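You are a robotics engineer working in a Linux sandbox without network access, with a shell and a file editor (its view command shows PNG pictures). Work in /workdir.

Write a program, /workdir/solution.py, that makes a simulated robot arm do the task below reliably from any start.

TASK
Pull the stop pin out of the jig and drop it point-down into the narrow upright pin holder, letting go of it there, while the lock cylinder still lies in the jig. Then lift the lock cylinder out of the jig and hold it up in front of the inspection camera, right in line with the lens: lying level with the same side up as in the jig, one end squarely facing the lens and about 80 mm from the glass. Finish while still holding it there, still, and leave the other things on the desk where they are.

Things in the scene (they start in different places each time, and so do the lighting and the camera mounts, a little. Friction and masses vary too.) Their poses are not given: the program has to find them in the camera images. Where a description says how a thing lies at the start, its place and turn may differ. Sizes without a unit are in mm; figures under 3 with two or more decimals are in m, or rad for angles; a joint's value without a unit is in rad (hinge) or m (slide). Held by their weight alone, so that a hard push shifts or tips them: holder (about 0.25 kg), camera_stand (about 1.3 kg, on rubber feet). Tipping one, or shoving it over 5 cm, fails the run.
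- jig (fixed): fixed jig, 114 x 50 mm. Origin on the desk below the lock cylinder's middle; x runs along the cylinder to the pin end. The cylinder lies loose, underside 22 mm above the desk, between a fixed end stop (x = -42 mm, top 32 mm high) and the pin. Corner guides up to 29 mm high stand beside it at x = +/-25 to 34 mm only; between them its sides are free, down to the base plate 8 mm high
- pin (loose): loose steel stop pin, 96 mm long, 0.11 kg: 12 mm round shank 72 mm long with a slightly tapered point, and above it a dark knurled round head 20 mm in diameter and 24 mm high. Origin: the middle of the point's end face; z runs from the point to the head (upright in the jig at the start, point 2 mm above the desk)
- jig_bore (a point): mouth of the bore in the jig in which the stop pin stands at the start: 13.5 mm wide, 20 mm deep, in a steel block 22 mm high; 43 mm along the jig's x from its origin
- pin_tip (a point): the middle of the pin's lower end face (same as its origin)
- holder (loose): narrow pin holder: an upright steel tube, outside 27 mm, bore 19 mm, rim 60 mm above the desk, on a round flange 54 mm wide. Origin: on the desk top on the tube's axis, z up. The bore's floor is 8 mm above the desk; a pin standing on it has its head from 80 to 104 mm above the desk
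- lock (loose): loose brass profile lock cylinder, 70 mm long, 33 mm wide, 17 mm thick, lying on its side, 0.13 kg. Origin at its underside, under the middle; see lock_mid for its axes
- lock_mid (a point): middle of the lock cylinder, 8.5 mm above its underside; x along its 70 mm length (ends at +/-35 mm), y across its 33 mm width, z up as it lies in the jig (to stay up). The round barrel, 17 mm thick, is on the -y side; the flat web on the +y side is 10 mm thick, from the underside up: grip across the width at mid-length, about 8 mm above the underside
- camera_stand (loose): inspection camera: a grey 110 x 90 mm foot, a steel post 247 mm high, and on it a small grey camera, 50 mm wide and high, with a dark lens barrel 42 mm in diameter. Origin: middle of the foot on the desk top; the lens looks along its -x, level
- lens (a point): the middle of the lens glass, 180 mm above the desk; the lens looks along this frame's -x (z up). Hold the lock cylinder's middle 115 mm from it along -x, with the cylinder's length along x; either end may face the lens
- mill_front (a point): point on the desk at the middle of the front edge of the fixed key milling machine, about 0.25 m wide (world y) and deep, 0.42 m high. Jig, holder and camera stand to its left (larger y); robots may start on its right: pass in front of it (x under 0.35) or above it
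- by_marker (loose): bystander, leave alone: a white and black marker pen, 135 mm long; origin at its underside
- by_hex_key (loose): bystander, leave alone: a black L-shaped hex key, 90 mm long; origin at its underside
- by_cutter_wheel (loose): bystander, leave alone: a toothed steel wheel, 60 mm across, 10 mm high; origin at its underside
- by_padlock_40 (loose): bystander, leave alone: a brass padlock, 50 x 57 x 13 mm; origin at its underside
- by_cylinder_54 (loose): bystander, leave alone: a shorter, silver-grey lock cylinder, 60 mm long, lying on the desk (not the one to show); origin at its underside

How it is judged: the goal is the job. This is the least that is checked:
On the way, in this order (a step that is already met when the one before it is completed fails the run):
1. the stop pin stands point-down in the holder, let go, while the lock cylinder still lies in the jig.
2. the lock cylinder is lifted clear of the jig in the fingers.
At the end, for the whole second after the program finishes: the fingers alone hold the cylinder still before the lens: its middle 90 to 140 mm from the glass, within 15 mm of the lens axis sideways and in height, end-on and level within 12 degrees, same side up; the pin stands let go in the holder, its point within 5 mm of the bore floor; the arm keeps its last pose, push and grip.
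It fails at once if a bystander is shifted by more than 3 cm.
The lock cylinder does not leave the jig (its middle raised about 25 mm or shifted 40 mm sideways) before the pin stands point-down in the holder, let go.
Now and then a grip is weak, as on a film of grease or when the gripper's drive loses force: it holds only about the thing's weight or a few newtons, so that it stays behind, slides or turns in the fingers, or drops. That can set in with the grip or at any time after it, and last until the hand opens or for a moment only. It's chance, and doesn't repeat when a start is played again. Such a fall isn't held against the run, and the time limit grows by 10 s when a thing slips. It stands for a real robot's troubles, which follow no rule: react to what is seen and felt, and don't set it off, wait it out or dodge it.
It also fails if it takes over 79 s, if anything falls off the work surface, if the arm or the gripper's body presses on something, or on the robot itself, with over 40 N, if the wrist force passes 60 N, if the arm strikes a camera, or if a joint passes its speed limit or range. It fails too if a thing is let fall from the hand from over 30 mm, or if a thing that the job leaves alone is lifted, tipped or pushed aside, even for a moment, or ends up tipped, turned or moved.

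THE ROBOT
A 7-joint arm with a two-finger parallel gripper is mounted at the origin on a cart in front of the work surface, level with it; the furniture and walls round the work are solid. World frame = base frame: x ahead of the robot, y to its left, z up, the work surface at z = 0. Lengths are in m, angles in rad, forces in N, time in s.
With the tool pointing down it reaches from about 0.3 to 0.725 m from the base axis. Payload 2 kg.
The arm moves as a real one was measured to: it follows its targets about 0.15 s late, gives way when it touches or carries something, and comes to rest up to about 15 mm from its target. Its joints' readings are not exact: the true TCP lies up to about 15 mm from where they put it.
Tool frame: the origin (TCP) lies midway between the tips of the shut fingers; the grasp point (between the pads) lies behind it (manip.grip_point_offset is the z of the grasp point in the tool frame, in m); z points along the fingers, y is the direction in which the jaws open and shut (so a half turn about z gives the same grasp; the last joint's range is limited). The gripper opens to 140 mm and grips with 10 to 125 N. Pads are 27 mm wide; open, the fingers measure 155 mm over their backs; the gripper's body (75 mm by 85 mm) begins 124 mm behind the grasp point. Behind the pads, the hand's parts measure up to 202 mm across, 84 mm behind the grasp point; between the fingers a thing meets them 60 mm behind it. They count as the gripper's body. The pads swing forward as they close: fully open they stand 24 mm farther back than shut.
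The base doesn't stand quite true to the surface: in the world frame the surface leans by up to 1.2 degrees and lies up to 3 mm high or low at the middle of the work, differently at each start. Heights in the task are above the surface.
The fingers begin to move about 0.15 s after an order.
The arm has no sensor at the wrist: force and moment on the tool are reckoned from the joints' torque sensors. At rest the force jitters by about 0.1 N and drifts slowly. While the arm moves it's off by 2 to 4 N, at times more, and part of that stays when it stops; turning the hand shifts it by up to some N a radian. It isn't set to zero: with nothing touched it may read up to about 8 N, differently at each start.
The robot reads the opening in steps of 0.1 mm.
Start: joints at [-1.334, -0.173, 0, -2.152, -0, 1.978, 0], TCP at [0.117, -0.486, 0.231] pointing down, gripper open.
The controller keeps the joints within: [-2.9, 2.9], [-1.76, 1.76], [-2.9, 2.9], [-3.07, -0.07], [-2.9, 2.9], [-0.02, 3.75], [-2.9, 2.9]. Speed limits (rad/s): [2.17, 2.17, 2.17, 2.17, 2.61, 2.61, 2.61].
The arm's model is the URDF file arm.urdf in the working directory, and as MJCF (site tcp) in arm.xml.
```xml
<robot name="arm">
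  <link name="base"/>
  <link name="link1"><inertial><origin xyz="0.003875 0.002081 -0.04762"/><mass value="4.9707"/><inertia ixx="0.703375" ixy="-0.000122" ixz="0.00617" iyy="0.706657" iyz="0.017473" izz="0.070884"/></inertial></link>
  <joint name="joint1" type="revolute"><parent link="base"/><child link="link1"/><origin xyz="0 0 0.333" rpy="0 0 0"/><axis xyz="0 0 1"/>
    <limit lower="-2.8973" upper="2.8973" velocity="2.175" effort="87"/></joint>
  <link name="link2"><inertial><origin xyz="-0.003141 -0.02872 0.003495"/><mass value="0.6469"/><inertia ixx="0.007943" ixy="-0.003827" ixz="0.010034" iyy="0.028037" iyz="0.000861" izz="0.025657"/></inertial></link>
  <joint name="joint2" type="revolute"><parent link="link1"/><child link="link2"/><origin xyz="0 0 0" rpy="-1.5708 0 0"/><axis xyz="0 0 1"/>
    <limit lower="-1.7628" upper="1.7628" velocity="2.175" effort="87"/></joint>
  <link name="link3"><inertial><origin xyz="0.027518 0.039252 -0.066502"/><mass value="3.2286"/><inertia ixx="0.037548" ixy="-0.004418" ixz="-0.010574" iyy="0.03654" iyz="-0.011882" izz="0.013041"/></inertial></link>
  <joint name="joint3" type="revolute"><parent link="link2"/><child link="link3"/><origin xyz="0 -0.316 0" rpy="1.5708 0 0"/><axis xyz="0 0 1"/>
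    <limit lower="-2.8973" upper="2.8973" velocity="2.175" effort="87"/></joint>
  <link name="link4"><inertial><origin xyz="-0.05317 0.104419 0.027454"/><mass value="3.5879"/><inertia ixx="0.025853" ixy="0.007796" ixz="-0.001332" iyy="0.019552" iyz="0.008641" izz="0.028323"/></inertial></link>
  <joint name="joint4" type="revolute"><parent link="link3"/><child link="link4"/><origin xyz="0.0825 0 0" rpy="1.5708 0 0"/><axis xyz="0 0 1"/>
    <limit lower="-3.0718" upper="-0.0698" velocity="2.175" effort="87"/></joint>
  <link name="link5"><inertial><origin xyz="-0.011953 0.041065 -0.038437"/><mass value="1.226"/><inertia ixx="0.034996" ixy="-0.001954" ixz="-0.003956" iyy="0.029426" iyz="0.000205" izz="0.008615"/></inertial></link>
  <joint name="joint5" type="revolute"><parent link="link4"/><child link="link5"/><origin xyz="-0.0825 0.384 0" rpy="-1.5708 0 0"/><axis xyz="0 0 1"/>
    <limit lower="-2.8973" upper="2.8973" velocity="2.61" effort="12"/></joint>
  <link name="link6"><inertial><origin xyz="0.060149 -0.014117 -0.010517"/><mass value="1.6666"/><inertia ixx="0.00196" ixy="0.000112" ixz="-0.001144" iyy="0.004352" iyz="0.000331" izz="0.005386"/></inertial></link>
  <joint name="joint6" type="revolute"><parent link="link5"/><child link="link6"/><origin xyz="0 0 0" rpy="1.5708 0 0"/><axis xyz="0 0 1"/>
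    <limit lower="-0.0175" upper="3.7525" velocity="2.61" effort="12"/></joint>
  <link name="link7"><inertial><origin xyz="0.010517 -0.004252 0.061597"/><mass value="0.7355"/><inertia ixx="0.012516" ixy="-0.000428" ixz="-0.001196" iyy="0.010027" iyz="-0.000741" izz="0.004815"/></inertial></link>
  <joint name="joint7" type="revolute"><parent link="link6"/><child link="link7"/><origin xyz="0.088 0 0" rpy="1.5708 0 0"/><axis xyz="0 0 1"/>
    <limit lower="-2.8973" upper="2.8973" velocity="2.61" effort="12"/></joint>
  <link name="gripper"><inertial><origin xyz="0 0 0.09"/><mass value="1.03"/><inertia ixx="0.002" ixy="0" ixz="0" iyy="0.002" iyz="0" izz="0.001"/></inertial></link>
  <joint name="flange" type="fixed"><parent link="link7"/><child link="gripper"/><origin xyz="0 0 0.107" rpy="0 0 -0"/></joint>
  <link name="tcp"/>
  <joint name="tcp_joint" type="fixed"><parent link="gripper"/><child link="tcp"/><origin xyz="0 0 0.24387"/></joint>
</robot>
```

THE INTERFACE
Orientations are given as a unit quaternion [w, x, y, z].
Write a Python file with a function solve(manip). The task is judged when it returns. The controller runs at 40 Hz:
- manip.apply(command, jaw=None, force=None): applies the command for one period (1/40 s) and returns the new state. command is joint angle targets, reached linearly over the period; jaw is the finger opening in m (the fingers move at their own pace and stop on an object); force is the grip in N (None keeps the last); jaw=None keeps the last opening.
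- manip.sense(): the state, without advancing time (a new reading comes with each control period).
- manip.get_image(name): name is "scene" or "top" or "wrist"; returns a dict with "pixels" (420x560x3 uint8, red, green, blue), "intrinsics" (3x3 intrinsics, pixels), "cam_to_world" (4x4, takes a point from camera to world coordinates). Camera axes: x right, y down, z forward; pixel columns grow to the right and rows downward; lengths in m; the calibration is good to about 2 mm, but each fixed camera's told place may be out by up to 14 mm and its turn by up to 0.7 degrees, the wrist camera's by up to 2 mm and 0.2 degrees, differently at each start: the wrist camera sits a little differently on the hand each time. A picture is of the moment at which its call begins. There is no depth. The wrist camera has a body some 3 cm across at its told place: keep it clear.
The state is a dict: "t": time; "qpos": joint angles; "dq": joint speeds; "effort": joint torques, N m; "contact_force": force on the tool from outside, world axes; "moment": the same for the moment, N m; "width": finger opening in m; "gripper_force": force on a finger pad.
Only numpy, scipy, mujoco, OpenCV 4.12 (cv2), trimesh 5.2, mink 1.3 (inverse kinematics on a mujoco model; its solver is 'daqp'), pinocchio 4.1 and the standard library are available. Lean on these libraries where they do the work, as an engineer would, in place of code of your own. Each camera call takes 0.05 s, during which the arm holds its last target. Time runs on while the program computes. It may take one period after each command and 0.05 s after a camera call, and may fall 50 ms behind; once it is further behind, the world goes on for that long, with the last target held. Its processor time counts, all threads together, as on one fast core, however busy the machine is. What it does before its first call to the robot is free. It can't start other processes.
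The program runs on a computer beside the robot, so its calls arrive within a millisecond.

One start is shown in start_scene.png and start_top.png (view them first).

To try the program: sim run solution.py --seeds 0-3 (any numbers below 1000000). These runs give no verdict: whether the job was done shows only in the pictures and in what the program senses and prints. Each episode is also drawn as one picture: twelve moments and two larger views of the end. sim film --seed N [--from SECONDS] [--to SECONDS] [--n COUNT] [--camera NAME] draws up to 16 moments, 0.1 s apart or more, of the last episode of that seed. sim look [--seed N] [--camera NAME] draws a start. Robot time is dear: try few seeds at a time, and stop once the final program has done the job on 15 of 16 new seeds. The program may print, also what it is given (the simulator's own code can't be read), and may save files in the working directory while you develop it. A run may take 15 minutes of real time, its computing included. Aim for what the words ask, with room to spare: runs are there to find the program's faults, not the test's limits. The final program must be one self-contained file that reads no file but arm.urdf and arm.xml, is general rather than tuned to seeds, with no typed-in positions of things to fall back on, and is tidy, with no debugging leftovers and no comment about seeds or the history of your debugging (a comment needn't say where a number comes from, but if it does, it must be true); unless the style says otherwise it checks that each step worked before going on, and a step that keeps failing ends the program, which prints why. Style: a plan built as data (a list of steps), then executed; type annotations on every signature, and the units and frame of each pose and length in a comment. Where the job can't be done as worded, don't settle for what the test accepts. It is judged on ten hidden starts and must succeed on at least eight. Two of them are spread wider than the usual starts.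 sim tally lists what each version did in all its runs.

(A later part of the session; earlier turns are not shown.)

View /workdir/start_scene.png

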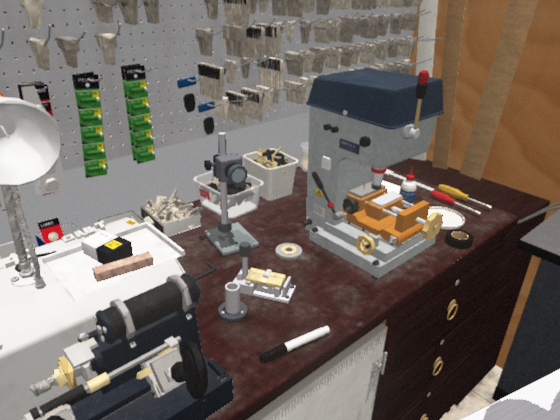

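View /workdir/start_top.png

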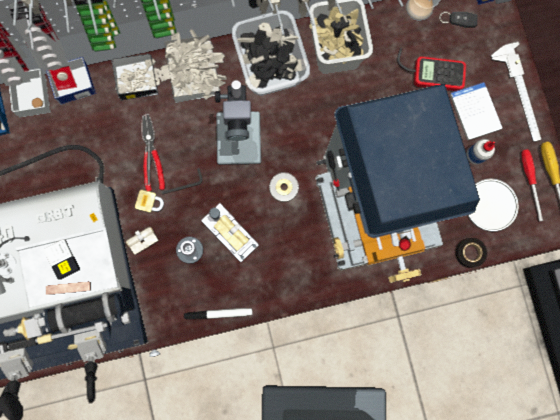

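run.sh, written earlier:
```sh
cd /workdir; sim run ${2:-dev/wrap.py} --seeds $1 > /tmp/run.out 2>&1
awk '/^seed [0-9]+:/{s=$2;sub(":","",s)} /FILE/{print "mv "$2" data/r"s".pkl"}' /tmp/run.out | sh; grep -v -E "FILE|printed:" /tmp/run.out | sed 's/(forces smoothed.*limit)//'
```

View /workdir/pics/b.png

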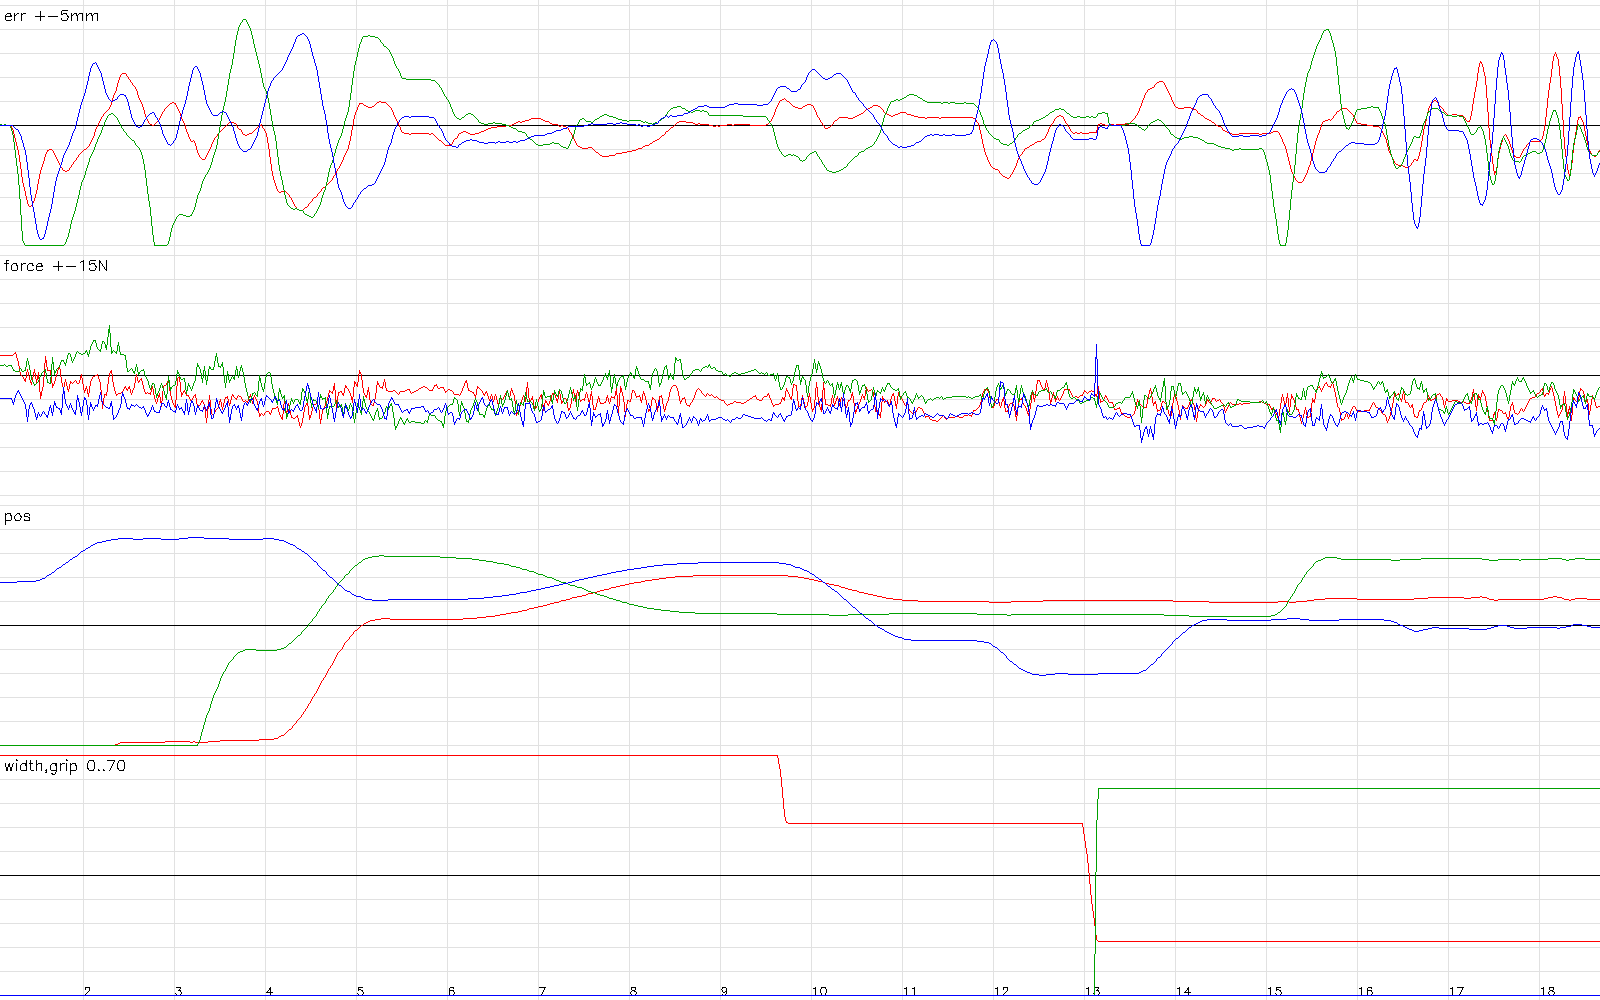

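```bash
cd /workdir; cat > dev/ov.py <<'E'
import sys,pickle;sys.path[:0]=['.','dev']
from solution import *;from viz import *
def overlay(L,im,k=2):
    K=Kinematics();E=Estimate(K);E.state=L['state'];q=im['s']['qpos'];V=View(im,E.camera(im['name'],im['cam_to_world'],q))
    o=cv2.resize(im['pixels'][:,:,::-1],None,fx=k,fy=k,interpolation=cv2.INTER_CUBIC);pr=lambda p:tuple(np.int32((V.project(p)+.5)*k))
    if im['name']!='wrist':
      for m,r in zip(*K.spheres(q+E.joint_errors,im['s']['width'])): cv2.circle(o,pr(m),int(k*r*im['intrinsics'][0,0]/((m-V.camera[:3,3])@V.camera[:3,2])),(0,255,0))
    for b in KEEP_OUT['mill']:
        c=np.array(list(itertools.product(*zip(*b))))/1000
        for i,j in itertools.combinations(range(8),2):
            if (c[i]!=c[j]).sum()==1:
                P=carry(L['mill'],np.linspace(c[i],c[j],30));P=P[(P-V.camera[:3,3])@V.camera[:3,2]>.05]
                if len(P): cv2.line(o,pr(P[0]),pr(P[-1]),(0,255,255))
    return o
if __name__=='__main__':
    L=pickle.load(open('data/r0.pkl','rb'));ims=pickle.load(open('data/p2.pkl','rb'))[1]
    sheet([overlay(L,ims[k]) for k in(9,12,0,2)],2)
E
python dev/ov.py
```

View /workdir/pics/a.png

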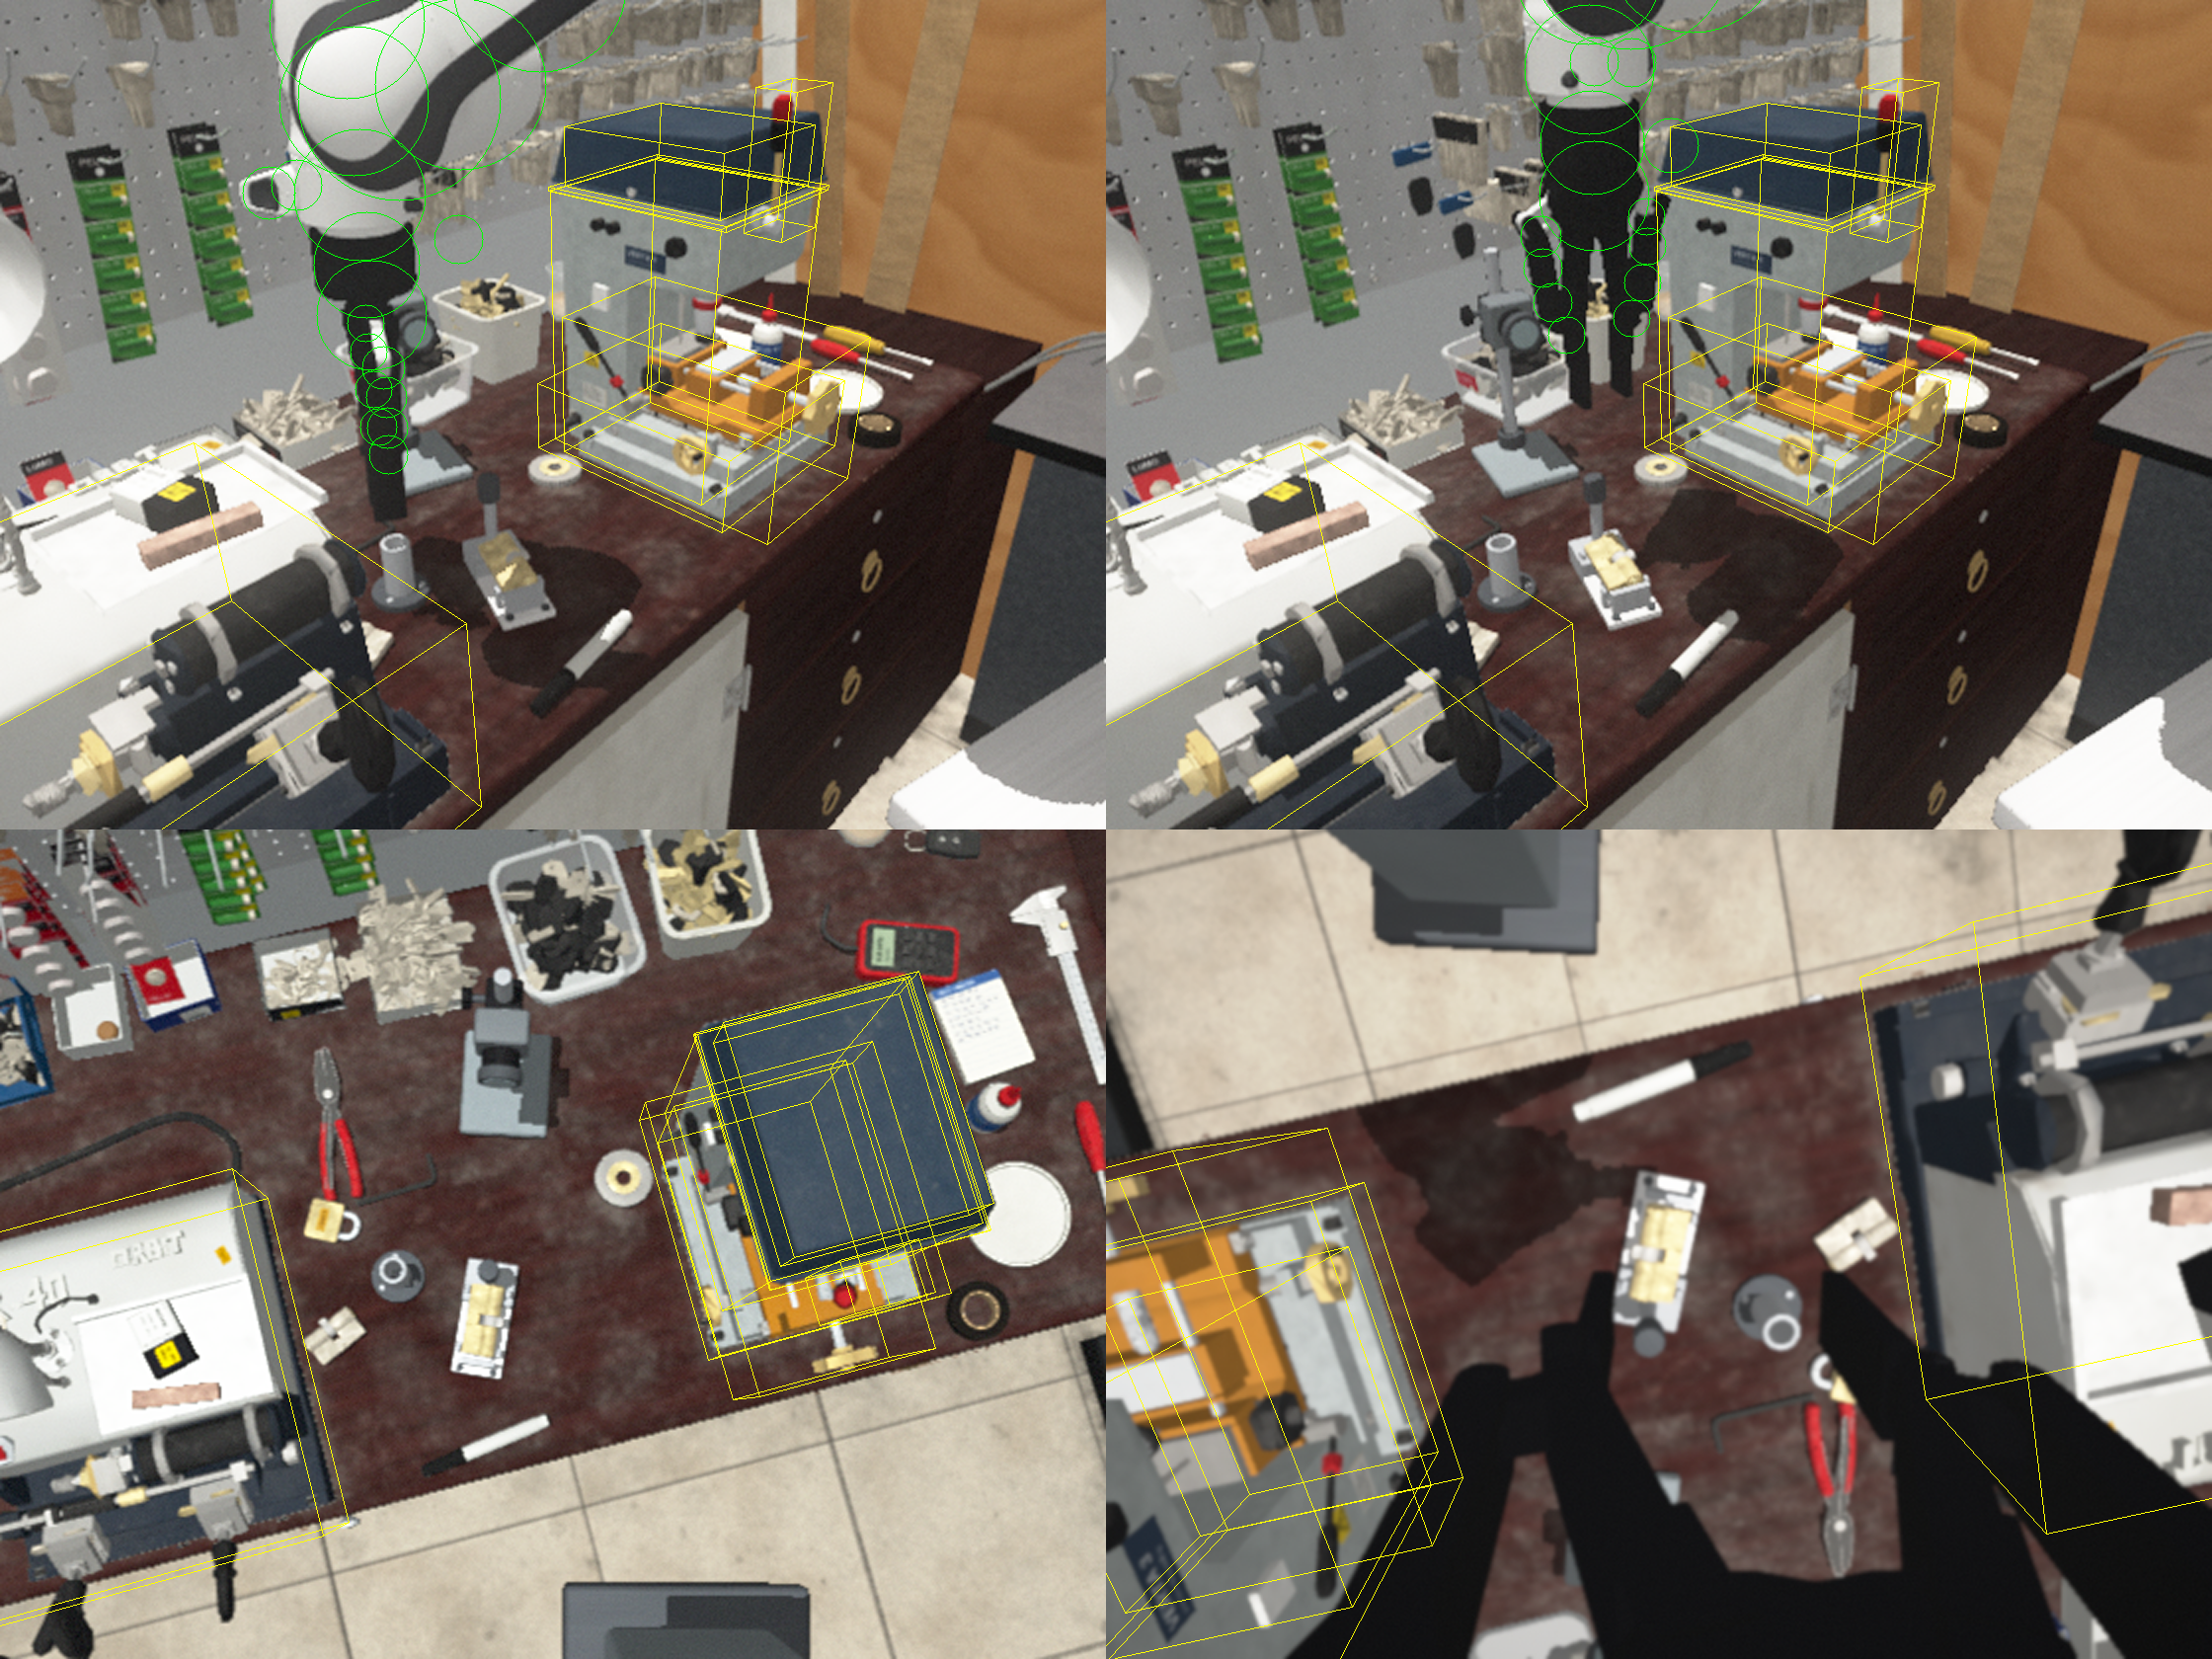

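```bash
cd /workdir; python - <<'E'
s=open('solution.py').read()
def rep(a,b):
    global s
    assert a in s,a
    s=s.replace(a,b)
rep('''felt instead."""
''','''felt instead."""


class Lost(StepFailed):
    """The pin or the lock cylinder is not where it was thought to be, and the fingers are empty."""
''')
rep('''        Box((-210, 510, 0), (130, 900, 170)),  # the machine that bounds the work area on the other side
''','''        Box((-205, 512, 0), (125, 900, 30)),  # the machine on the work area's other side: base
        Box((-205, 528, 0), (125, 900, 170)),  # and body
''')
rep('''        Box((-105, -90, 0), (108, 90, 300)),  # column and head, with their knobs''','''        Box((-105, -88, 0), (108, 88, 340)),  # column, head with its knobs, and the hood's slope''')
rep("(0.030 + 0.75 * half, -0.10), (0.042 + 0.4 * half, -0.13), (0.048, -0.155)","(0.027 + 0.8 * half, -0.10), (0.039 + 0.4 * half, -0.13), (0.046, -0.155)")
a=s.index("    def fit(self");b=s.index("def loose(")
s=s[:a]+'''    def pull(self, shape: Shape, at: Pose, trust: float) -> tuple[Array, Array]:
        """Normal equations for the shift (m) and turn (rad, world axes) that put the shape on edges within `trust` px."""
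        world, pixels, normals, lengths = self.outline(shape, at)
        steps = np.arange(-5.0, 5.1, 0.5)  # px along the normals
        lines = pixels[:, None] + steps[:, None] * normals[:, None]
        slope = np.sqrt(self._squared_slope(shape, lines, normals))
        before, here, after = slope[:, :-4], slope[:, 2:-2], slope[:, 4:]
        peaks = (here >= slope[:, 1:-3]) & (here >= slope[:, 3:-1]) & (self.sample(self.free, lines)[:, 2:-2] > 0)
        merit = peaks * here ** 2 / (here ** 2 + 25.0) * np.exp(-0.5 * (steps[2:-2] / (1.5 * trust)) ** 2)
        pick = np.arange(len(merit)), merit.argmax(axis=1)
        bend = np.maximum(2 * here[pick] - before[pick] - after[pick], 1e-3)
        miss = steps[2:-2][pick[1]] + np.clip((after[pick] - before[pick]) / (2 * bend), -0.5, 0.5)  # px
        if not shape.brass:  # glare pushes an edge towards its darker side
            sides = self.sample(self.colours, pixels[:, None] + (miss[:, None] + [-2, 2])[..., None] * normals[:, None])
            miss -= self.GLARE * (sides[:, 0, 0] - sides[:, 1, 0]) / 255
        motion = np.eye(6)[:, None, :3] + np.cross(np.eye(6)[:, None, 3:], world - at[:3, 3])
        jacobian = np.sum((self.project(world + 1e-5 * motion) - pixels) * normals, axis=-1) / 1e-5
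        weighted = jacobian * merit[pick] * lengths * 0.7
        return weighted @ jacobian.T, weighted @ miss

    def find(self, shape: Shape, guesses: Iterable[Pose], window: int, freedom: Array) -> Match:
        """Slide every guess (world frame) within `window` px and fit the best few."""
        slid = sorted((self.slide(shape, guess, window) for guess in guesses), key=lambda m: -m.score)
        return best_fit([self], shape, [self.slide(shape, m.pose, 4).pose for m in slid[:6]], freedom)


def score(views: Sequence[View], shape: Shape, at: Pose) -> float:
    return float(np.mean([view.score(shape, at) for view in views]))


def fit(views: Sequence[View], shape: Shape, guess: Pose, freedom: Array) -> Match:
    """Pull the shape's edges onto those in the pictures.

    Each row of `freedom` is a way in which the world pose `guess` may be off, by one standard
    deviation: a shift (m) and a turn about its origin (rad), along the world's axes.
    """
    amounts, at = np.zeros(len(freedom)), guess
    for trust in (3.0, 2.0, 1.5, 1.0, 1.0, 0.7):  # px
        information, pull = (sum(terms) for terms in zip(*(view.pull(shape, at, trust) for view in views)))
        amounts += np.linalg.solve(freedom @ information @ freedom.T + np.eye(len(amounts)), freedom @ pull - amounts)
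        at = moved(guess, *np.split(amounts @ freedom, 2))
    return Match(at, score(views, shape, at), information)


def best_fit(views: Sequence[View], shape: Shape, guesses: Iterable[Pose], freedom: Array) -> Match:
    """The best of the fits that start from the most promising guesses (world frame)."""
    promising = sorted(guesses, key=lambda guess: -score(views, shape, guess))[:5]
    fits = [fit(views, shape, guess, freedom) for guess in promising]
    return max(fits, key=lambda m: m.score, default=Match(np.eye(4), 0.0))


'''+s[b:]
rep("0.25 + 1.8 * np.sqrt(distance)","0.35 + 2.2 * np.sqrt(distance)")
rep('''        idle = self.force[2]
        return self.move(target, speed, until=lambda: self.force[2] - idle > push)
''','''        idle, recent = self.force[2], deque([0.0] * 2, maxlen=2)  # N

        def touching() -> bool:
            recent.append(self.force[2] - idle)
            return min(recent) > push

        return self.move(target, speed, until=touching)
''')
a=s.index("    def set_jaws");b=s.index("# ------------------------------------------------------------------------------------- the job")
s=s[:a]+'''    def set_jaws(self, opening: float) -> None:
        """Drive the fingers gently to `opening` (m), or until they stop on something."""
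        start = self.opening
        for jaw in np.linspace(start, opening, 2 + int(abs(opening - start) / (self.JAW_SPEED * self.PERIOD))):
            self._tick(self.wanted[-1], creep=False, jaw=jaw, force=GRIP)
        for _ in range(10):
            self._tick(self.wanted[-1], creep=False)


'''
rep('''    JOINT_SPEED = 1.3  # rad/s, highest planned
''','''    JOINT_SPEED = 1.3  # rad/s, highest planned
    JAW_SPEED = 0.09  # m/s
''')
rep('''class Arm:''','''GRIP = 50.0  # N


class Arm:''')
rep('''    @property
    def force(''','''    @property
    def squeeze(self) -> float:
        """Force on a finger pad (N)."""
        return float(self.manip.sense()["gripper_force"])

    @property
    def force(''')
s+='''# ------------------------------------------------------------------------------------- the job

SEEN = 0.45  # least score of a thing that counts as seen in the open
GLIMPSED = 0.28  # the same for a thing that is partly hidden, or whose place is already known
LOOK_OPENING = 0.100  # m: leaves the wrist camera a view between the fingers
PAD_HALF_WIDTH = 0.0135  # m
# World frame: the TCP's way round the mill, in front of it. On the right, the arm is out of the top camera's way.
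RIGHT_OF_MILL, LEFT_OF_MILL = hand_down((0.30, -0.12, 0.30), -0.3), hand_down((0.31, 0.20, 0.30), 0.4)


class Item(NamedTuple):
    """A thing that the fingers take."""
    name: str
    shape: Shape
    handle: tuple[float, float, float]  # m, own frame: the point to have between the pads
    width: float  # m, at the handle
    opening: float  # m between the fingers before gripping and after letting go
    depth: float  # m, how far the fingertips should reach past the handle
    in_jig: Pose  # jig frame
    lying: Pose  # frame on the desk under its middle, with x along it: how it lies after a fall


STOP_PIN = Item("pin", PIN, (0, 0, 0.084), 0.020, 0.044, 0.020, PIN_IN_JIG, pose((-0.048, 0, 0.0057), 0, 1.512))
CYLINDER = Item("lock cylinder", LOCK, (0, 0, -0.001), 0.033, 0.060, 0.015, LOCK_IN_JIG, pose((0, 0, 0.0085)))


class Option(NamedTuple):
    """One way to do something."""
    stops: list[tuple[Pose, float]]  # tool pose (world frame) and finger opening (m) at the end of each move
    cost: float  # m of clearance worth giving up to avoid it


class Job:
    """What is known about the scene, and the actions that the plan's steps are made of."""

    def __init__(self, manip: Any) -> None:
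        self.manip = manip
        self.kinematics = Kinematics()
        self.estimate = Estimate(self.kinematics)
        self.arm = Arm(manip, self.kinematics, self.estimate)
        self.first_top = self.shoot("top")
        self.mill = np.eye(4)  # world frame
        self.resting = np.eye(4)  # jig frame: where the item now being handled last lay
        self.held = np.eye(4)  # tool frame: that item in the fingers
        self.pin_placed = False

    # -- looking

    def shoot(self, name: str) -> Shot:
        readings, blockers = self.arm.readings, hand_blockers(self.arm.tool, self.arm.opening)
        image = self.manip.get_image(name)
        camera = self.estimate.camera(name, image["cam_to_world"], readings)
        return Shot(name, image, readings, View(image, camera, blockers))

    def views(self, *names: str) -> list[View]:
        return [self.shoot(name).view for name in names]

    def sight(self, shot: Shot, name: str, shape: Shape, window: int) -> bool:
        """Look for the jig, holder or stand within `window` px of where it should be, and learn from it."""
        match = shot.view.find(shape, [self.estimate.thing(name)], window, loose(0.03, 0.03, 0.03, 0.05))
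        believed = match.score > SEEN and self.estimate.learn(name, match, shot)
        shot.view.camera = self.estimate.camera(shot.name, shot.image["cam_to_world"], shot.readings)
        return believed

    def sight_all(self, shot: Shot, window: int) -> list[str]:
        """Names of the things that were sighted within `window` px."""
        shapes = {"jig": JIG_WITH_PIN, "holder": HOLDER, "stand": STAND}
        return [name for name, shape in shapes.items() if self.sight(shot, name, shape, window)]

    def find_mill(self, guesses: Iterable[Pose]) -> None:
        """Locate the mill, near one of the guesses (world frame), in the first top picture."""
        top = self.first_top
        top.view.camera = self.estimate.camera("top", top.image["cam_to_world"], top.readings)
        match = top.view.find(HOOD, guesses, 27, loose(0.02, 0, 0, 0.1))
        if match.score < SEEN:
            raise StepFailed("the top camera does not show the mill")
        self.mill = match.pose

    def rest_pose(self) -> Pose:
        """Where the item now being handled last lay (world frame)."""
        return self.estimate.thing("jig") @ self.resting

    def set_rest_pose(self, at: Pose) -> None:
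        """Note the world pose at which the item lies."""
        self.resting = np.linalg.inv(self.estimate.thing("jig")) @ at

    # -- choosing ways

    def clearance(self, joints: Array, opening: float, frames: dict[str, Pose]) -> float:
        """Least gap (m) between the arm and the desk or a keep-out box; `frames` take world points to each thing."""
        middles, radii = self.kinematics.spheres(joints, opening)
        gaps = [middles[:, 2]]
        for name, boxes in KEEP_OUT.items():
            points = carry(frames[name], middles)
            low, high = np.array(boxes).transpose(1, 0, 2)[:, :, None] / 1000
            outside = np.maximum(low - points, points - high)
            gaps.extend(np.linalg.norm(np.maximum(outside, 0), axis=2) + np.minimum(outside.max(axis=2), 0))
        return float(np.min(np.array(gaps) - radii))

    def choose(self, options: Iterable[Option], room: float = 0.025) -> list[Pose]:
        """The tool poses of the reachable option that best trades its cost against clearances under `room` (m)."""
        frames = {name: np.linalg.inv(self.mill if name == "mill" else self.estimate.thing(name)) for name in KEEP_OUT}
        best, least = [], np.inf
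        for option in sorted(options, key=lambda o: o.cost):
            joints, cost = self.arm.planned, option.cost
            for target, opening in option.stops:
                if cost >= least:
                    break
                try:
                    path = self.kinematics.line(joints, target)
                except StepFailed:
                    cost = np.inf
                    break
                joints, gap = path[-1], min(room, *(self.clearance(q, opening, frames) for q in path[1:]))
                cost += (room - gap) ** 2 / room if gap > -0.015 else np.inf
            if cost < least:
                best, least = [target for target, _ in option.stops], cost
        if not best:
            raise StepFailed("the arm has no clear way to get there")
        return best

    # -- getting to know the scene

    def survey(self) -> None:
        """Find jig, holder, stand and mill anywhere on the desk ahead, in the fixed cameras."""
        self.first_top = self.shoot("top")
        view, freedom = self.first_top.view, loose(0.01, 0, 0.01, 0.1)
        rounds = [view.slide(HOLDER, guess, 15) for guess in grid((0.3, 0.7), (0.05, 0.5), 0.05, 0)]
        steel_rounds = [m.pose for m in rounds if m.score > GLIMPSED and not view.is_yellow(HOLDER, m.pose)]
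        found = {
            "jig": view.find(JIG_WITH_PIN, grid((0.35, 0.65), (0.1, 0.5), 0.1, 1.35), 27, freedom),
            "holder": view.find(HOLDER, steel_rounds, 4, freedom),
            "stand": view.find(STAND, grid((0.55, 0.85), (0.1, 0.5), 0.1, 0.75), 27, freedom),
        }
        for name, match in found.items():
            if match.score < SEEN:
                raise StepFailed(f"the top camera does not show the {name}")
            self.estimate.put(name, match.pose)
        self.sight_all(self.first_top, 4)
        self.sight_all(self.shoot("scene"), 30)
        self.find_mill(grid((0.5, 0.7), (-0.1, 0.1), 0.1, 0.6))

    def pass_mill(self) -> None:
        self.arm.settle(0, jaw=LOOK_OPENING, force=GRIP)
        if self.arm.tool[1, 3] < RIGHT_OF_MILL[1, 3]:
            self.arm.move(RIGHT_OF_MILL, 0.6, rest=0)
        self.arm.move(LEFT_OF_MILL, 0.6, rest=0.1)
        if np.linalg.norm(self.arm.tool[:3, 3] - LEFT_OF_MILL[:3, 3]) > 0.03:
            raise StepFailed("the arm did not follow")

    def look_over_desk(self) -> None:
        """A first wrist picture, with the hand turned well aside so that the joints' errors can be told apart."""
        middle = (self.estimate.thing("jig")[:3, 3] + self.estimate.thing("holder")[:3, 3]) / 2  # m, world frame
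        options = [Option([(hand_down(middle + (-back, aside, 0.2), 1.3), LOOK_OPENING)], 0.1 * (aside + back))
                   for aside in (0.04, 0.08, 0.12) for back in (0, 0.05, 0.1)]  # m along world y and -x
        self.arm.move(*self.choose(options, 0.05))
        if not self.sight_all(self.shoot("wrist"), 50):
            raise StepFailed("the wrist camera shows neither jig nor holder")

    def look_at_stand(self) -> None:
        lens = self.estimate.thing("stand") @ LENS
        facing = hand_down((-0.12, 0.008, 0.07), 0, -0.35)  # lens frame
        options = [Option([(lens @ pose(yaw=yaw) @ facing, LOOK_OPENING)], 0.01 * abs(yaw))
                   for yaw in np.arange(-1.2, 0.5, 0.2)]
        self.arm.move(*self.choose(options, 0.035))
        if "stand" not in self.sight_all(self.shoot("wrist"), 25):
            raise StepFailed("the wrist camera does not show the stand")
        self.find_mill([self.estimate.desk() @ pose((*self.mill[:2, 3], 0), heading(self.mill[:3, 0]))])

    # -- handling either item

    def search(self, item: Item) -> None:
        """Find a fallen item where the top picture has changed, and note where it lies."""
        for stop in (LEFT_OF_MILL, RIGHT_OF_MILL):
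            self.arm.move(stop, 0.6, rest=0)
        top, scene = self.shoot("top"), self.shoot("scene")
        self.estimate.loosen("holder")
        self.sight(top, "holder", HOLDER, 12)
        self.sight(scene, "holder", HOLDER, 12)
        self.arm.move(LEFT_OF_MILL, 0.6, rest=0)
        top.view.keep_changes(self.first_top.view)
        desk = self.estimate.desk()
        slid = [top.view.slide(item.shape, desk @ spot @ item.lying, 40)
                for spot in grid((0.4, 0.7), (0.12, 0.42), 0.15, np.pi)]
        guesses = []
        for match in sorted(slid, key=lambda m: -m.score)[:4]:  # it may lie on something, or lean against it
            spot = match.pose @ np.linalg.inv(item.lying)  # world frame
            nearer = unit(top.view.camera[:3, 3] - spot[:3, 3])
            guesses += [moved(spot, height * nearer) @ pose(pitch=slope) @ item.lying
                        for height in np.arange(0, 0.045, 0.007) for slope in np.arange(-0.6, 0.7, 0.15)
                        if abs(slope) < 0.01 + 30 * height]
        found = best_fit([top.view, scene.view], item.shape, guesses, loose(0.005, 0.002, 0.05, 0.1))
        if top.view.score(item.shape, found.pose) < GLIMPSED:
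            raise StepFailed(f"the top camera does not show where the {item.name} fell")
        self.set_rest_pose(found.pose)

    def grasp(self, item: Item, yaw: float, pitch: float) -> Pose:
        """Tool pose (world frame) that takes the resting item as deep as the desk or the jig's plate allows."""
        handle = carry(self.resting, item.handle)  # m, jig frame
        floor = 0.013 if abs(handle[0]) < 0.06 and abs(handle[1]) < 0.03 else 0.0025  # m, jig frame
        corner = PAD_HALF_WIDTH * abs(np.sin(pitch))  # m, a pad's lowest corner below the TCP
        depth = np.clip((handle[2] - floor - corner) / np.cos(pitch), -0.004, item.depth)
        return self.estimate.thing("jig") @ hand_down(handle, yaw, pitch) @ pose((0, 0, depth))

    def take(self, item: Item, above: Pose, grasp: Pose, standoff: float) -> None:
        """From `above`, look at the resting item from `standoff` (m) over `grasp` (world poses); go down and grip."""
        in_jig = np.allclose(self.resting, item.in_jig)
        self.arm.settle(0, jaw=item.opening, force=GRIP)
        if np.linalg.norm(self.arm.tool[:2, 3] - grasp[:2, 3]) > 0.02:
            self.arm.move(above, rest=0)
        self.arm.move(moved(grasp, standoff * UP))
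        expected, wrist = self.rest_pose(), self.shoot("wrist")
        if in_jig:
            self.sight(wrist, "jig", JIG_WITH_PIN if item is STOP_PIN else JIG, 15)
            freedom = loose(0.001, 0.0005, 0.03, 0) if item is STOP_PIN else loose(0.003, 0.0005, 0.005, 0.05)
            match = wrist.view.find(item.shape, [self.rest_pose()], 8, freedom)
        else:
            guess = wrist.view.slide(item.shape, expected, 12).pose
            match = fit([wrist.view, *self.views("scene")], item.shape, guess, loose(0.005, 0.002, 0.05, 0.05))
        if wrist.view.score(item.shape, match.pose) < GLIMPSED:
            raise Lost(f"the wrist camera does not show the {item.name}")
        handle, shift = carry(match.pose, item.handle), carry(match.pose, item.handle) - carry(expected, item.handle)
        spin = turn_between(expected, match.pose)[2]  # rad about world z
        grasp = pose(handle, spin) @ pose(-handle) @ moved(grasp, shift * (1, 1, in_jig))
        if self.arm.lower(grasp, 0.08, 8) and self.arm.tool[2, 3] - grasp[2, 3] > 0.004:
            raise Lost(f"the fingers met something on the way down to the {item.name}")
        self.held = np.linalg.inv(self.arm.tool) @ match.pose
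        self.held[1, 3] -= carry(self.held, item.handle)[1]  # the pads centre it
        self.arm.set_jaws(0)
        self.arm.yield_here()
        self.see_held(item)

    def holding(self, item: Item) -> bool:
        return abs(self.arm.opening - item.width) < 0.008

    def carry_to(self, item: Item, target: Pose, speed: float) -> None:
        """Move the held item's tool to `target` (world frame) at up to `speed` (m/s), stopping if it drops."""
        if self.arm.move(target, speed, rest=0.35, until=lambda: not self.holding(item)):
            raise Lost(f"the {item.name} slipped out of the fingers")

    def see_held(self, item: Item) -> bool:
        """Measure the item in the fingers; True if it has slid or swung since it was last measured."""
        if not self.holding(item):
            raise Lost(f"the fingers are {1000 * self.arm.opening:.0f} mm apart, so they do not hold the {item.name}")
        tool = self.arm.tool
        views, handle = self.views("wrist", "scene"), carry(self.held, item.handle)  # m, tool frame
        x, y, z = tool[:3, :3].T
        lever = (tool @ self.held)[:3, 3] - carry(tool, handle)  # m, world frame
        freedom = np.array([np.r_[shift, 0, 0, 0] for shift in (0.0005 * x, 0.0005 * y, 0.0005 * z)]
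                           + [np.r_[np.cross(turn, lever), turn] for turn in (0.005 * x, 0.015 * y, 0.01 * z)])
        steady = fit(views, item.shape, tool @ self.held, freedom)
        swung = [tool @ pose(handle, 0, swing) @ pose(-handle) @ self.held for swing in np.arange(-0.9, 0.91, 0.075)]
        slid = [moved(at, -drop * UP) for at in swung for drop in np.arange(0, 0.032, 0.003)]
        slipped = best_fit(views, item.shape, slid, 2 * freedom)
        match = slipped if slipped.score > steady.score + 0.05 else steady
        if match.score < GLIMPSED:
            raise StepFailed(f"the cameras do not show the {item.name} in the fingers")
        before, self.held = self.held, np.linalg.inv(tool) @ match.pose
        slide = np.linalg.norm(carry(self.held, item.handle) - handle)  # m
        return bool(slide > 0.003 or abs(turn_between(before, self.held)[1]) > 0.07)

    def grip_failing(self, item: Item) -> bool:
        return self.see_held(item) or self.arm.squeeze < GRIP / 2

    def put_back(self, item: Item) -> None:
        """Set a slipping item down where it lay and let go of it, so that it can be gripped afresh."""
        rest, options = self.rest_pose(), []
        for share in (1.0, 0.5, 0.0):  # how much of the item's swing in the fingers the hand makes up for
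            tool = rest @ np.linalg.inv(self.held)
            swing = turn_between(tool, self.arm.tool) @ tool[:3, 1]  # rad
            tool = tool @ pose(pitch=(1 - share) * swing)
            tool = moved(tool, rest[:3, 3] - (tool @ self.held)[:3, 3])
            height = np.clip(self.arm.tool[2, 3] - tool[2, 3], 0, 0.09)  # m
            options.append(Option([(moved(tool, height * UP), item.width), (tool, item.opening)], 0.02 * (1 - share)))
        above, down = self.choose(options, 0.01)
        if np.linalg.norm(self.arm.tool[:3, 3] - above[:3, 3]) > 0.003:
            self.carry_to(item, above, 0.35)
        self.arm.lower(moved(down, -0.001 * UP), 0.12, 7)
        self.arm.set_jaws(item.opening)

    def lift(self, item: Item, height: float) -> None:
        """Raise the gripped item by `height` (m), having checked after the first bit that it comes along."""
        start = self.arm.tool
        up = self.estimate.desk()[:3, 2]
        self.carry_to(item, moved(start, 0.008 * up), 0.1)
        if self.grip_failing(item):
            self.put_back(item)
            raise Lost(f"the {item.name} does not come up with the fingers")
        self.carry_to(item, moved(start, height * up), 0.2)

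    def back_off(self, item: Item) -> None:
        """Open the fingers and raise them clear of everything but the stand."""
        self.arm.set_jaws(item.opening)
        self.arm.move(moved(self.arm.tool, max(0.0, 0.135 - self.arm.tool[2, 3]) * UP), 0.25)

    # -- the pin

    def pin_in_holder(self, views: Sequence[View]) -> bool:
        stands = self.estimate.thing("holder") @ PIN_IN_HOLDER
        leans = [stands @ pose(yaw=yaw) @ pose((foot, 0, 0), 0, lean)  # it is free to lean in the wide bore
                 for yaw in np.arange(0, 6.2, 0.52) for foot, lean in ((0, 0), (0.003, 0), (0, 0.06), (-0.003, 0.12))]
        match = best_fit(views, PIN_HEAD, leans, loose(0.001, 0.001, 0.02, 0))
        return match.score > SEEN and abs(match.pose[2, 3] - stands[2, 3]) < 0.005

    def find_pin(self) -> None:
        if self.arm.opening < LOOK_OPENING - 0.01:
            self.back_off(STOP_PIN)
        views = self.views("wrist", "scene")
        self.resting = PIN_IN_JIG
        if fit(views, PIN_HEAD, self.rest_pose(), loose(0.001, 0.001, 0.03, 0)).score > SEEN:
            return
        self.pin_placed = self.pin_in_holder(views)
        if not self.pin_placed:
            self.search(STOP_PIN)

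    def over_holder(self, tool: Pose, held: Pose, height: float) -> Pose:
        """The world pose nearest `tool` with the pin (`held`, tool frame) upright, `height` (m) up the holder's axis."""
        holder = self.estimate.thing("holder")
        turn = Rotation.align_vectors([holder[:3, 2]], [(tool @ held)[:3, 2]])[0].as_rotvec()
        tool = moved(tool, (0, 0, 0), turn * (np.linalg.norm(turn) > 0.035))
        return moved(tool, carry(holder, (0, 0, height)) - (tool @ held)[:3, 3])

    def grip_pin(self) -> None:
        axis = self.resting[:3, 2]  # jig frame
        if axis[2] > 0.9:  # standing: any yaw will do, best the one that keeps the wrist's bulges off the mill
            slim = heading(self.mill[:3, 0]) + 0.3 - heading(self.estimate.thing("jig")[:3, 0])
            ways = [(slim + turn, 0.0, 0.005 * abs(turn)) for turn in np.arange(-1.6, 1.7, 0.2)]
            rise, standoff = 0.075, 0.05  # m over the grasp
        else:  # lying: the fingers point half way to its point, and the hand leans the other half to stand it up
            ways = [(heading(-side * axis), -side * pitch, 0.02 * abs(pitch - 0.75) + 0.003 * (side > 0))
                    for side in (1, -1) for pitch in (0.75, 0.6, 0.45, 0.3)]
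            rise, standoff = 0.13, 0.04
        options = []
        for yaw, pitch, cost in ways:
            grasp = self.grasp(STOP_PIN, yaw, pitch)
            options.append(Option([(moved(grasp, rise * UP), STOP_PIN.opening), (grasp, STOP_PIN.opening)], cost))
        self.take(STOP_PIN, *self.choose(options), standoff)

    def lift_pin(self) -> None:
        self.lift(STOP_PIN, 0.085 if self.resting[2, 2] > 0.9 else 0.14)

    def carry_pin(self) -> None:
        """Bring the pin just beyond the holder, where the wrist camera sees both apart, and measure them."""
        options = []
        for spin in np.arange(-3.0, 3.1, 0.3):
            turned = moved(self.arm.tool, (0, 0, 0), spin * UP)
            over, down = (self.over_holder(turned, self.held, height) for height in (RIM_HEIGHT + 0.027, 0.008))
            beyond = moved(over, 0.028 * np.cross(UP, over[:3, 1]))
            stops = [(beyond, STOP_PIN.width), (over, STOP_PIN.width), (down, STOP_PIN.opening)]
            options.append(Option(stops, 0.005 * abs(spin)))
        self.carry_to(STOP_PIN, self.choose(options)[0], 0.3)
        if not self.sight(self.shoot("wrist"), "holder", HOLDER, 20):
            self.estimate.loosen("holder")
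            raise StepFailed("the wrist camera does not show the holder where it was")
        self.see_held(STOP_PIN)

    def insert_pin(self) -> None:
        over = self.over_holder(self.arm.tool, self.held, RIM_HEIGHT + 0.008)
        self.carry_to(STOP_PIN, over, 0.08)
        self.arm.home_in(self.held[:3, 3], 0.0008)
        self.arm.lower(self.over_holder(over, self.held, 0.005), 0.07, 6)
        if not self.holding(STOP_PIN):
            raise Lost("the pin slipped out of the fingers")
        height = (np.linalg.inv(self.estimate.thing("holder")) @ self.arm.tool @ self.held)[2, 3]  # m, holder frame
        if height > RIM_HEIGHT - 0.02:
            self.carry_to(STOP_PIN, moved(over, 0.015 * UP), 0.1)
            self.estimate.loosen("holder")
            raise StepFailed("the pin met the holder's rim")

    def release_pin(self) -> None:
        self.back_off(STOP_PIN)
        self.pin_placed = self.pin_in_holder(self.views("wrist", "scene"))
        if not self.pin_placed:
            raise Lost("the cameras do not show the pin standing in the holder")

    # -- the lock cylinder

    def find_lock(self) -> None:
        if self.arm.tool[2, 3] < 0.125 or self.arm.opening < CYLINDER.width:
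            self.back_off(CYLINDER)
        self.resting = LOCK_IN_JIG
        freedom = loose(0.002, 0.001, 0.01, 0.03)
        if all(fit([view], LOCK, self.rest_pose(), freedom).score < SEEN for view in self.views("wrist", "scene")):
            self.search(CYLINDER)

    def on_show(self, held: Pose, ease: float) -> Pose:
        """Tool pose (world frame) that shows the lock cylinder (`held`, tool frame) to the lens.

        Where the mill leaves the hand no room, an `ease` of up to 1 gives way by 5 mm and 0.1 rad of roll.
        """
        end = pose(yaw=0 if held[0, 0] > 0 else np.pi)
        eased = ON_SHOW @ pose((0, 0.005 * ease, 0), roll=-0.1 * ease)  # stand frame
        return self.estimate.thing("stand") @ eased @ end @ np.linalg.inv(held)

    def grip_lock(self) -> None:
        """Grip across the width, with the hand pitched as little as the way to the lens allows."""
        options, axis = [], self.resting[:3, 0]  # jig frame
        for side, pitch in itertools.product((1, -1), (0, -0.2, -0.35, -0.5, 0.2)):
            grasp = self.grasp(CYLINDER, heading(side * axis), pitch)
            above = moved(grasp, (0.13 - grasp[2, 3]) * UP)
            shown = self.on_show(np.linalg.inv(grasp) @ self.rest_pose(), 1.0)
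            stops = [(above, CYLINDER.opening), (grasp, CYLINDER.opening), (above, CYLINDER.width), (shown, CYLINDER.width)]
            options.append(Option(stops, 0.02 * abs(pitch) + 0.1 * (grasp[0, 0] < 0)))
        self.take(CYLINDER, *self.choose(options)[:2], 0.04)

    def lift_lock(self) -> None:
        self.lift(CYLINDER, 0.13 - self.arm.tool[2, 3])

    def show_lock(self) -> None:
        options = [Option([(self.on_show(self.held, ease), CYLINDER.width)], 0.004 * ease) for ease in np.linspace(0, 1, 5)]
        (target,) = self.choose(options, 0.008)
        wanted = target @ self.held  # world frame
        self.carry_to(CYLINDER, target, 0.25)
        self.arm.home_in(self.held[:3, 3], 0.001)
        self.check_shown(wanted)
        self.arm.stand_still(0.5)
        self.check_shown(wanted)

    def check_shown(self, wanted: Pose) -> None:
        """The lock cylinder must sit firmly in the fingers, at `wanted` (world frame)."""
        if self.grip_failing(CYLINDER):
            self.put_back(CYLINDER)
            raise Lost("the lock cylinder was slipping in the fingers")
        at = self.arm.tool @ self.held
        if np.linalg.norm(at[:3, 3] - wanted[:3, 3]) > 0.004 or np.linalg.norm(turn_between(at, wanted)) > 0.06:
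            raise StepFailed("the lock cylinder is not in line with the lens")


def grid(xs: tuple[float, float], ys: tuple[float, float], step: float, yaw: float) -> list[Pose]:
    """Poses on the desk every `step` between bounds (m, world frame), each turned every way within +/- `yaw` (rad)."""
    spots = itertools.product(*(np.arange(low, high + step / 2, step) for low, high in (xs, ys)))
    return [moved(np.eye(4), (x, y, 0), turn * UP) for x, y in spots for turn in np.arange(-yaw, yaw + 0.01, 0.15)]


# ------------------------------------------------------------------------------------ the plan

class Step(NamedTuple):
    name: str
    action: Callable[[Job], None]  # raises StepFailed unless its check passes
    if_failed: str  # the step to go on from when the check fails
    if_lost: str = ""  # the same when the item is gone
    skip: Callable[[Job], bool] | None = None


def pin_placed(job: Job) -> bool:
    return job.pin_placed


PLAN = [
    Step("survey", Job.survey, "survey"),
    Step("pass mill", Job.pass_mill, "pass mill"),
    Step("look over desk", Job.look_over_desk, "look over desk"),
    Step("look at stand", Job.look_at_stand, "look over desk"),
    Step("find pin", Job.find_pin, "find pin"),
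    Step("grip pin", Job.grip_pin, "find pin", "find pin", pin_placed),
    Step("lift pin", Job.lift_pin, "find pin", "find pin", pin_placed),
    Step("carry pin", Job.carry_pin, "carry pin", "find pin", pin_placed),
    Step("insert pin", Job.insert_pin, "carry pin", "find pin", pin_placed),
    Step("release pin", Job.release_pin, "find pin", "find pin", pin_placed),
    Step("find lock", Job.find_lock, "find lock"),
    Step("grip lock", Job.grip_lock, "find lock", "find lock"),
    Step("lift lock", Job.lift_lock, "find lock", "find lock"),
    Step("show lock", Job.show_lock, "show lock", "find lock"),
]
TRIES = 4  # of any one step


def execute(plan: Sequence[Step], job: Job) -> None:
    """Run the steps in order, going back where one fails, until the plan ends or a step keeps failing."""
    names, failures, index = [step.name for step in plan], Counter(), 0
    while index < len(plan):
        step, index = plan[index], index + 1
        if step.skip and step.skip(job):
            continue
        print(f"{job.manip.sense()['t']:5.1f} s  {step.name}")
        try:
            step.action(job)
        except StepFailed as failure:
            failures[step.name] += 1
            if failures[step.name] == TRIES:
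                print(f"Giving up: '{step.name}' failed {TRIES} times; {failure}.")
                return
            print(f"'{step.name}' failed: {failure}.")
            index = names.index(step.if_lost if isinstance(failure, Lost) else step.if_failed)
    print("Done: the pin is in its holder and the lock cylinder is before the lens.")


def solve(manip: Any) -> None:
    execute(PLAN, Job(manip))
'''
rep("import deque","import Counter, deque")
rep('''PIN_HEAD = (0.0, 0.0, 0.084)  # m, pin frame: middle of the head
HEAD_WIDTH = 0.020  # m
''','');rep("LOCK_WIDTH = 0.033  # m\n","")
rep("LOCK = Shape(","PIN_HEAD = Shape(PIN_PARTS[1:], 0.002)\nLOCK = Shape(")
rep('''    def yield_here(''','''    def home_in(self, point: Array, tolerance: float) -> None:
        """Wait, for at most 1 s, until `point` (m, tool frame) rests within `tolerance` (m) of its place, seen from above."""
        place, calm = carry(self.kinematics.tool(self.planned), point), 0  # m, world frame
        for _ in range(round(1.0 / self.PERIOD)):
            calm = calm + 1 if np.linalg.norm((carry(self.tool, point) - place)[:2]) < tolerance else 0
            if calm == 3:
                break
            self._tick(self.wanted[-1])
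        self.stand_still(0)

    def stand_still(self, duration: float) -> None:
        """Let friction hold the joints for `duration` (s)."""
        for _ in range(max(1, round(duration / self.PERIOD))):
            self._tick(self.wanted[-1], creep=False)

    def yield_here(''')
rep('''        for _ in range(10):
            self._tick(self.wanted[-1], creep=False)
''','''        self.stand_still(0.25)

    def preset_jaws(self, opening: float) -> None:
        """Start the empty fingers towards `opening` (m) without waiting for them."""
        self._tick(self.wanted[-1], creep=False, jaw=opening, force=GRIP)
''')
a=s.index("    def settle(");b=s.index("    def home_in");s=s[:a]+s[b:]
import re
s=re.sub(r"settle\(0, jaw=([\w.]+), force=GRIP\)",r"preset_jaws(\1)",s).replace("self.settle(0)","self.stand_still(0)")
rep('''    def desk(self)''','''    def loosen(self, name: str) -> None:
        """Allow that a thing may have been nudged by some 10 mm."""
        self.covariance[self.part[name], self.part[name]] += 0.01 ** 2 * np.eye(3)

    def desk(self)''')
rep('''    def project(self''','''    def keep_changes(self, earlier: View) -> None:
        """From now on ignore whatever looks as it did in an earlier picture from the same place."""
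        changed = np.uint8(np.linalg.norm(self.colours - earlier.colours, axis=2) > 22)
        changed = cv2.morphologyEx(changed, cv2.MORPH_OPEN, np.ones((2, 2), np.uint8))
        self.free &= cv2.dilate(changed, np.ones((7, 7), np.uint8))
        self._maps.clear()

    def project(self''')
open('solution.py','w').write(s)

w=open('dev/wrap.py').read()
a=w.index("    vi,vf");b=w.index("    def jinit")
w=w[:a]+'''    vi,vf,ji,le,bf=S.View.__init__,S.fit,S.Job.__init__,S.Estimate.learn,S.best_fit;inner=[0]
    def init(s,im,*a,**k): vi(s,im,*a,**k);s.k=im['k']
    def rec(vs,sh,m,tag):
        for s in vs: L['fits'].append((s.k,NAMES.get(id(sh)),s.camera.copy(),m.pose,m.score,J[0].arm.tool,J[0].estimate.state.copy(),tag,J[0].held.copy()))
        return m
    def find(vs,sh,*a,**k):
        m=vf(vs,sh,*a,**k);return m if inner[0] else rec(vs,sh,m,'fit')
    def best(vs,sh,*a,**k):
        inner[0]=1;m=bf(vs,sh,*a,**k);inner[0]=0;return rec(vs,sh,m,'best')
'''+w[b:]
w=w.replace("S.View.__init__,S.View.find,S.Job.__init__,S.Estimate.learn,S.print=init,find,jinit,learn,pr","S.View.__init__,S.fit,S.Job.__init__,S.Estimate.learn,S.print,S.best_fit=init,find,jinit,learn,pr,best").replace("S.View.__init__,S.View.find,S.Job.__init__,S.Estimate.learn=vi,vf,ji,le","S.View.__init__,S.fit,S.Job.__init__,S.Estimate.learn,S.best_fit=vi,vf,ji,le,bf")
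open('dev/wrap.py','w').write(w)
w=open('dev/show.py').read().replace("T,x in","T,x,tag,held in").replace("    print('%4.1f'","    if not np.array_equal(P,last): print(tag,'%4.1f'").replace("I=[];","I=[];last=0;").replace("    I.append(","    last=P;I.append(").replace(",300,22)",",230,18)").replace("sheet(I,6)","sheet(I,8)")
open('dev/show.py','w').write(w)
E
sh dev/run.sh 0; python dev/show.py 0 8
```

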